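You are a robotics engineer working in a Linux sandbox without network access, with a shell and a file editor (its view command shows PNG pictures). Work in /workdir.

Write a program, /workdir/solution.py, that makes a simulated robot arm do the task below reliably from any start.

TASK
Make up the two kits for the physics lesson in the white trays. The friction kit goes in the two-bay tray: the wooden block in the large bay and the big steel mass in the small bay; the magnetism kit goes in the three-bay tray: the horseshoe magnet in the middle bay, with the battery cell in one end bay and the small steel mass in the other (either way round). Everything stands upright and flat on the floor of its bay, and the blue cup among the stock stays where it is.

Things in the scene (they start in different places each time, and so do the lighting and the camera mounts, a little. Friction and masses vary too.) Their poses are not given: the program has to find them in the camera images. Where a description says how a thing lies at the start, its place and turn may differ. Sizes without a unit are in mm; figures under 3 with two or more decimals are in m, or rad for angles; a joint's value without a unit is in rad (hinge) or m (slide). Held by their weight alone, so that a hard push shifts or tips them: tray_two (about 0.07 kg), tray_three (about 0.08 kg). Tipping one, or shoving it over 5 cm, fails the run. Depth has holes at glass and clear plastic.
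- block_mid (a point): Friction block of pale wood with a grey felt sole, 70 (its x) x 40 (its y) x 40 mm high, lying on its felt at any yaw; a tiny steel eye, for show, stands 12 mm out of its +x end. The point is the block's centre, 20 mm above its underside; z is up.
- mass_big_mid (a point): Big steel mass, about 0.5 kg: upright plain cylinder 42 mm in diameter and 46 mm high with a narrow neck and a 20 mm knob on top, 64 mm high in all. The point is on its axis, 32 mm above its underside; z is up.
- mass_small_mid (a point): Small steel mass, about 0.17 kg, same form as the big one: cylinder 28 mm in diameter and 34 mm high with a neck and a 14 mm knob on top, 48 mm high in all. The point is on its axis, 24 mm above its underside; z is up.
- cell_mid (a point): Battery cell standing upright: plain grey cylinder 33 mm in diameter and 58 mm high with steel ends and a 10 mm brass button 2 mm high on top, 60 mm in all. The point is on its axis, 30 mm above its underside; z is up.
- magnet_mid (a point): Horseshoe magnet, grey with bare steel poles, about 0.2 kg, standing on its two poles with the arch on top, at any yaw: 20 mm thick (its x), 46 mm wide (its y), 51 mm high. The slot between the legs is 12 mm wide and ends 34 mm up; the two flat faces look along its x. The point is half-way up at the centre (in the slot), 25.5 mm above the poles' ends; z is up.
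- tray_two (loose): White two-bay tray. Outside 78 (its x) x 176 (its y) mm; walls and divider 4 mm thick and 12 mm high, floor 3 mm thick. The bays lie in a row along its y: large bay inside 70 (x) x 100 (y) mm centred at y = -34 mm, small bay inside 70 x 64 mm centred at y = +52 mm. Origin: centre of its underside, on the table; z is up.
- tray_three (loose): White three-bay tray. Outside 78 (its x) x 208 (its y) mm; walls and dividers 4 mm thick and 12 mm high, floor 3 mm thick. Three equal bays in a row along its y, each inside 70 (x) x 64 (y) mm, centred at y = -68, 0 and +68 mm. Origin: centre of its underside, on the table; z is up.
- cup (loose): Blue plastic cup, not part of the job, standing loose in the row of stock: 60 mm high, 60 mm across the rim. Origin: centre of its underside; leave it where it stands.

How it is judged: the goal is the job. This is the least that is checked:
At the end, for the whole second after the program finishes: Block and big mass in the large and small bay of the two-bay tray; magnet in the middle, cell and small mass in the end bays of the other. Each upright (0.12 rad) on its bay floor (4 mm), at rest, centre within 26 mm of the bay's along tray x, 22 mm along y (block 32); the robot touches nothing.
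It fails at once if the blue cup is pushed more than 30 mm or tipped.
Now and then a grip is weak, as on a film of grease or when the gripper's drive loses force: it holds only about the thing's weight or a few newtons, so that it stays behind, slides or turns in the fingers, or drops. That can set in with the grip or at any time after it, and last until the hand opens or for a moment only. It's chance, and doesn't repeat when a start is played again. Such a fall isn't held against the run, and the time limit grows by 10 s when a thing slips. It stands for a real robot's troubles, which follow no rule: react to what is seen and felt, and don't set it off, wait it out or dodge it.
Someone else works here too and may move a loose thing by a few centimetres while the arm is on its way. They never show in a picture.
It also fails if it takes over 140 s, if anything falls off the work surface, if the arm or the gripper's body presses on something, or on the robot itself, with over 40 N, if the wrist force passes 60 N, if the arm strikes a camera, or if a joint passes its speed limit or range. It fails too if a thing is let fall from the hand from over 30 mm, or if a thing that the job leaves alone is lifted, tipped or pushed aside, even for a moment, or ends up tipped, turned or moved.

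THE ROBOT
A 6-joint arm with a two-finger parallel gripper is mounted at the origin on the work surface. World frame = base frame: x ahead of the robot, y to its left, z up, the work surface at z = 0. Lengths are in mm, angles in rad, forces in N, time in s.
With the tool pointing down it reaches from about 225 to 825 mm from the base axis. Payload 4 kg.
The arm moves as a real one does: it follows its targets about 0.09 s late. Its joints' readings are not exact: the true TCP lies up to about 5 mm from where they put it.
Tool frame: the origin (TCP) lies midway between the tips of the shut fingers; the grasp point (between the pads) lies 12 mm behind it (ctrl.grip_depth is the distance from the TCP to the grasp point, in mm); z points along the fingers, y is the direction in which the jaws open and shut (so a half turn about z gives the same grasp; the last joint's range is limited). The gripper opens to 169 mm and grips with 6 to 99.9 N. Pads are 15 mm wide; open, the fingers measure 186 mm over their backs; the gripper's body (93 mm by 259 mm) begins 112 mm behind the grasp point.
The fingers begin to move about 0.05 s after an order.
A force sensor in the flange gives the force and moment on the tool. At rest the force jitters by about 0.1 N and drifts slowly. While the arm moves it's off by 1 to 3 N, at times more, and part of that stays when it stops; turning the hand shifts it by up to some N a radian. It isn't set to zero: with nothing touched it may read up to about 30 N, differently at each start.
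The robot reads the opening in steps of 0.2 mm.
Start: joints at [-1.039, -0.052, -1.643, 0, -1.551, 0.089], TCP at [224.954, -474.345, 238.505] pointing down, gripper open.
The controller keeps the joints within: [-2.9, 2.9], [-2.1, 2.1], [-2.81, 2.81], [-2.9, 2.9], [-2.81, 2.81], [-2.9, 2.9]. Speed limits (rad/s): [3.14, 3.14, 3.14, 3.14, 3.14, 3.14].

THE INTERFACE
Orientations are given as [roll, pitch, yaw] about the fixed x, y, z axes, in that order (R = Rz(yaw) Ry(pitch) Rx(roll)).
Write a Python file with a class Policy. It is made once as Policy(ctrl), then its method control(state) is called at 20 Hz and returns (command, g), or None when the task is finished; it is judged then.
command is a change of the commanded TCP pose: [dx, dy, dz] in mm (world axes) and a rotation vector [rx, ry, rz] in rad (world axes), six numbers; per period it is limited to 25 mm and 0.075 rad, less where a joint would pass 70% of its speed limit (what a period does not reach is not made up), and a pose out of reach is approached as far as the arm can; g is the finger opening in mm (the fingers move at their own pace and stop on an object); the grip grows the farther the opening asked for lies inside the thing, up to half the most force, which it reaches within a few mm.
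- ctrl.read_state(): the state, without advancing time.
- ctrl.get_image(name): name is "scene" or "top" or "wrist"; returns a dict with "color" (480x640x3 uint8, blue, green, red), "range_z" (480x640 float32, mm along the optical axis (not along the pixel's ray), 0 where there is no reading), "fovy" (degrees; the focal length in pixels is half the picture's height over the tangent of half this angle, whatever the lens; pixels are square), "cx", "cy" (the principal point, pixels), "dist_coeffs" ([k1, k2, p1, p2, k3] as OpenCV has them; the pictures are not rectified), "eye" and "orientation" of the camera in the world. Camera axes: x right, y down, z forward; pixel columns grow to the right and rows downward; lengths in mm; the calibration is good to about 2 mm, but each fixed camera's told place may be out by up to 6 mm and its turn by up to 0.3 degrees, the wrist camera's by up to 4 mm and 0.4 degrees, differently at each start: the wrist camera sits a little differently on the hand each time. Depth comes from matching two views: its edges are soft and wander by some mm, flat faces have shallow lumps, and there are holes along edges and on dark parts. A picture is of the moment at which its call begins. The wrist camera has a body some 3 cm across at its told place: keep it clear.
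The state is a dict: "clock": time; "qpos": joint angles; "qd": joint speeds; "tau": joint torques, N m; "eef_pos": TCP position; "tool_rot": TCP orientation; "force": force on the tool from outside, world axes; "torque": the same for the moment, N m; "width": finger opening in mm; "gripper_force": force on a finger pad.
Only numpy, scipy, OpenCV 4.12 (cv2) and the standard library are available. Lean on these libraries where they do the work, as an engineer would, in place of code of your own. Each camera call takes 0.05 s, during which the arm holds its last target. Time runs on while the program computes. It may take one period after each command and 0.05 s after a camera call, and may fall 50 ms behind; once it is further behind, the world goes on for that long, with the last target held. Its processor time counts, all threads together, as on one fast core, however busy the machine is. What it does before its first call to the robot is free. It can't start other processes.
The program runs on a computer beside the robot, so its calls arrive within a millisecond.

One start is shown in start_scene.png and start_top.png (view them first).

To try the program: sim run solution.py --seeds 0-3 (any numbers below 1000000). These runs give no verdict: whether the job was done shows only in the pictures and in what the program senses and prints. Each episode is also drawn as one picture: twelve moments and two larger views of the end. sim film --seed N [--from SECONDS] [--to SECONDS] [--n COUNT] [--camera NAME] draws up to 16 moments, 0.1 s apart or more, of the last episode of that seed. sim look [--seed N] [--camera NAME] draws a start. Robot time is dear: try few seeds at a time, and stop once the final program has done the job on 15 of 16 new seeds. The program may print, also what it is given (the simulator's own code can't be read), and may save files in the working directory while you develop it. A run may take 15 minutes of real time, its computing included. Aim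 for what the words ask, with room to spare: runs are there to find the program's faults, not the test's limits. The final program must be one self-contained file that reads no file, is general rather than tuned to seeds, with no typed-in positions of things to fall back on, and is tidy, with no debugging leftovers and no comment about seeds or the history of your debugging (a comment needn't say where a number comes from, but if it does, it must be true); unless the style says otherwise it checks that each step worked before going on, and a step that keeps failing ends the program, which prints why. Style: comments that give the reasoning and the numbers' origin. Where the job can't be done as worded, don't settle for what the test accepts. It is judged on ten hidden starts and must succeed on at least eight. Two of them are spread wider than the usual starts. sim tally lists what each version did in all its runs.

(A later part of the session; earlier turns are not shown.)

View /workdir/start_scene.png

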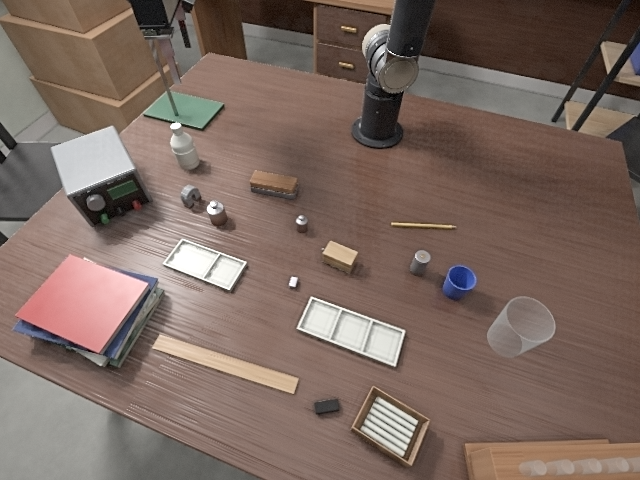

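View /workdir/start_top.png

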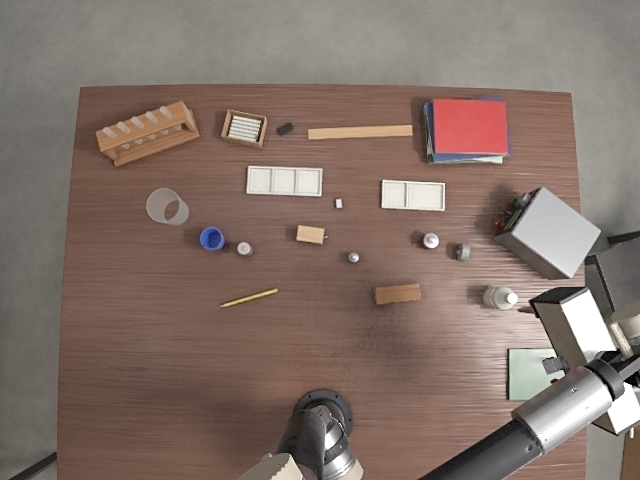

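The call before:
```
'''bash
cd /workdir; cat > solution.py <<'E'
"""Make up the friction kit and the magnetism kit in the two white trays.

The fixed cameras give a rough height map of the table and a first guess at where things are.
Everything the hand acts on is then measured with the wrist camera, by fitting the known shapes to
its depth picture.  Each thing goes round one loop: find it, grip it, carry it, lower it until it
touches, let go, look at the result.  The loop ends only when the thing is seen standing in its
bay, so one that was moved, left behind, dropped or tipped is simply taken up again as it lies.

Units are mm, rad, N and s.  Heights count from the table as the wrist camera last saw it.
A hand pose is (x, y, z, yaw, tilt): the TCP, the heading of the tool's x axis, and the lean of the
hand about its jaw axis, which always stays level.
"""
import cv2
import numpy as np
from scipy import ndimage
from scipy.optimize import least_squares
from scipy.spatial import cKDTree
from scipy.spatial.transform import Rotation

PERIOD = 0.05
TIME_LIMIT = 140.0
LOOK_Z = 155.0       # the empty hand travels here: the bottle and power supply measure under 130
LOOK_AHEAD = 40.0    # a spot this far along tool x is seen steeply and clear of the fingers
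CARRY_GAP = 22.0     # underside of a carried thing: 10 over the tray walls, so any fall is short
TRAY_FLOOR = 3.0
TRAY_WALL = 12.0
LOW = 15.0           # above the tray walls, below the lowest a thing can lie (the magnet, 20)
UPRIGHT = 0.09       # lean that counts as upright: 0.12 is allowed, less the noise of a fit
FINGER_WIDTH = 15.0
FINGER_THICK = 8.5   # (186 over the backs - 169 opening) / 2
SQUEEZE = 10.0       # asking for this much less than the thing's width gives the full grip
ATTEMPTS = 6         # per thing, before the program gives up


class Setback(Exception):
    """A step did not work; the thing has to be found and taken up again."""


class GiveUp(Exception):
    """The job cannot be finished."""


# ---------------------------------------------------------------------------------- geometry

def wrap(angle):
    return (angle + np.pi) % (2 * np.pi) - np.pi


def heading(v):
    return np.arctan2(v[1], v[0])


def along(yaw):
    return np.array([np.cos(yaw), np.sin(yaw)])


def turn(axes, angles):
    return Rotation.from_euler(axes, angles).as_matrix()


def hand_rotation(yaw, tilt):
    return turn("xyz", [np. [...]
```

View /workdir/m.png

```text
init 0.012809276580810547
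top 0.096
ow 0.041
gl 0.008
spot 0.207
[664. 188.] 0.0 [696. -56.] 0.0
cal 0.061
[  70.65697952   18.81584584 -223.44842124]
big mass [[496.0, 152.0], [535.0, -173.0], [508.0, -258.0], [422.0, -310.0], [517.0, 275.0], [384.0, 268.0], [343.0, -189.0]] 312 778
block [[508.0, -258.0], [422.0, -310.0], [517.0, 275.0], [384.0, 268.0], [496.0, 152.0], [535.0, -173.0], [343.0, -189.0]] 367 1178
magnet [[517.0, 275.0], [384.0, 268.0], [535.0, -173.0], [496.0, 152.0], [422.0, -310.0], [508.0, -258.0]] 303 1083
cell [[535.0, -173.0], [496.0, 152.0], [384.0, 268.0], [517.0, 275.0], [508.0, -258.0], [422.0, -310.0], [343.0, -189.0]] 394 718
small mass [[384.0, 268.0], [517.0, 275.0], [535.0, -173.0], [496.0, 152.0], [508.0, -258.0], [422.0, -310.0]] 355 778
look t1 0.032
m 0.093
True [661.5 184.8] 0.015
m 0.086
True [696.5 -60.4] 0.06
   4120 [776. 206.  24.] ['big mass 1.09', 'block 2.16', 'magnet 1.17', 'cell 1.29', 'small mass 1.14'] 0.19
   329 [ 737. -291.   17.] ['big mass inf', 'block inf', 'magnet 1.50', 'cell inf', 'small mass 0.69'] 0.08
   355 [ 545. -249.   26.] ['big mass 0.64', 'block 2.36', 'magnet 1.01', 'cell 0.81', 'small mass 0.22 [ 532.2 -245.5   30. ] lean 0.71'] 0.17
   155 [532. 271.  24.] ['big mass inf', 'block 3.30', 'magnet 0.80', 'cell 1.66', 'small mass 0.56'] 0.12
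look h1 0.04
m 0.045
False [661.5 184.8] 0.015
m 0.057
True [694.4 -58.7] 0.063
   1484 [ 532. -176.   58.] ['big mass 0.34 [ 532.3 -176.1   38.5] lean 1.56', 'block 0.59', 'magnet 0.20 [ 531.7 -175.2   34.3] lean 0.00', 'cell 0.00 [ 531.2 -174.5   30. ] lean 0.01', 'small mass 0.46'] 0.07
   2572 [ 510. -481.   38.] ['big mass 0.47', 'block 0.49', 'magnet 0.52', 'cell 0.40 [ 500.3 -491.8   36.4] lean 0.16', 'small mass 0.52'] 0.1
   4314 [ 509. -255.   40.] ['big mass 0.44', 'block 0.01 [ 507.2 -253.2   20.2] lean 0.00', 'magnet 0.35 [ 507.7 -255.7   30.2] lean 1.57', 'cell 0.39 [ 510.3 -254.4   25.7] lean 1.57', 'small mass 0.62'] 0.17
   626 [ 431. -312.   44.] ['big mass 1.22', 'block 1.17', 'magnet 1.04', 'cell 1.29', 'small mass 1.38'] 0.13
look h2 0.028
m 0.066
True [663.1 184.6] 0.014
m 0.063
True [697.9 -60. ] 0.062
   1428 [516. 264.  48.] ['big mass 0.48', 'block 0.88', 'magnet 0.00 [516.3 267.1  25.8] lean 0.01', 'cell 0.64', 'small mass 0.32 [512.2 261.3  34.6] lean 0.87'] 0.09
   1857 [496. 147.  51.] ['big mass 0.00 [493.2 147.4  32.6] lean 0.01', 'block inf', 'magnet 0.61', 'cell 0.36 [494.  146.1  35.3] lean 0.03', 'small mass 0.33 [493.  144.9  40.1] lean 0.17'] 0.06
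look h3 0.03
m 0.078
True [663.1 184. ] 0.015
m 0.069
False [697.9 -60. ] 0.062
   1933 [493. 144.  51.] ['big mass 0.00 [493.2 146.3  32.6] lean 0.01', 'block inf', 'magnet 0.61', 'cell 0.38 [495.  144.9  35. ] lean 0.04', 'small mass 0.32 [496.2 146.   40.1] lean 0.20'] 0.07
   802 [507. 253.  39.] ['big mass 0.41', 'block 0.99', 'magnet 0.41', 'cell 0.57', 'small mass 0.21 [510.6 258.2  25.9] lean 0.01'] 0.18
look s1 0.033
m 0.072
True [660.7 186.4] 0.016
m 0.071
True [695.4 -58.6] 0.056
   405 [ 711. -351.   18.] ['big mass 1.56', 'block 1.39', 'magnet 1.23', 'cell 1.40', 'small mass 0.94'] 0.18
   145 [ 712. -473.   27.] ['big mass inf', 'block 3.13', 'magnet 0.72', 'cell 1.00', 'small mass 0.44'] 0.1
   12355 [ 528. -512.   99.] ['big mass inf', 'block inf', 'magnet inf', 'cell inf', 'small mass inf'] 0.01
   609 [ 532. -176.   58.] ['big mass 0.40 [ 532.8 -174.7   38.3] lean 1.57', 'block 0.63', 'magnet 0.19 [ 532.9 -175.2   34.1] lean 0.05', 'cell 0.00 [ 533.  -174.3   29.9] lean 0.02', 'small mass 0.72'] 0.06
   2007 [ 510. -255.   40.] ['big mass 0.44', 'block 0.01 [ 507.1 -254.3   20.1] lean 0.01', 'magnet 0.35 [ 508.1 -255.9   30.2] lean 1.57', 'cell 0.39 [ 508.8 -254.8   25.6] lean 1.57', 'small mass 0.61'] 0.14
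   440 [492. 130.  28.] ['big mass 0.27 [489.3 146.9  22.7] lean 1.87', 'block 1.99', 'magnet 0.73', 'cell 0.59', 'small mass 0.24 [491.1 139.2  27. ] lean 1.65'] 0.27
   890 [ 404. -317.   42.] ['big mass 1.20', 'block 1.23', 'magnet 1.23', 'cell 1.40', 'small mass 1.54'] 0.18
   2370 [ 357. -201.   38.] ['big mass 0.60', 'block 0.20 [ 350.6 -205.2   19.9] lean 0.01', 'magnet 0.52', 'cell 0.47', 'small mass 0.67'] 0.26
look g70 0.037
m 0.074
True [662.7 184.9] 0.011
m 0.077
True [697.9 -60.6] 0.06
   1797 [810. 380.  44.] ['big mass 0.74', 'block inf', 'magnet inf', 'cell 0.53', 'small mass inf'] 0.02
   6500 [799. 231.  23.] ['big mass 1.46', 'block 2.16', 'magnet 1.66', 'cell 1.21', 'small mass 1.51'] 0.09
   2289 [ 775. -294.   24.] ['big mass 0.74', 'block 1.81', 'magnet 1.04', 'cell 0.60', 'small mass 0.74'] 0.14
   974 [ 538. -171.   48.] ['big mass 0.31 [ 535.1 -177.2   38.1] lean 1.54', 'block 0.61', 'magnet 0.16 [ 529.5 -186.1   34.8] lean 1.61', 'cell 0.00 [ 534.2 -177.3   29.9] lean 0.06', 'small mass 0.40 [ 535.4 -175.    36.3] lean 0.08'] 0.14
   2294 [ 513. -250.   36.] ['big mass 0.46', 'block 0.00 [ 511.4 -257.1   20.2] lean 0.00', 'magnet 0.33 [ 514.6 -258.8   30.2] lean 1.56', 'cell 0.34 [ 512.4 -252.7   26.1] lean 1.58', 'small mass 0.59'] 0.21
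   777 [520. 264.  42.] ['big mass 0.29 [513.  269.8  30.4] lean 1.57', 'block 0.94', 'magnet 0.00 [515.9 267.   25.7] lean 0.05', 'cell 0.74', 'small mass 0.99'] 0.08
   915 [501. 143.  47.] ['big mass 0.01 [493.1 146.5  32.5] lean 0.03', 'block inf', 'magnet 0.41', 'cell 0.41', 'small mass 0.25 [498.8 144.4  39.3] lean 0.17'] 0.07
top 0.033
scene 0.079
True True True True True True True True True True True
```

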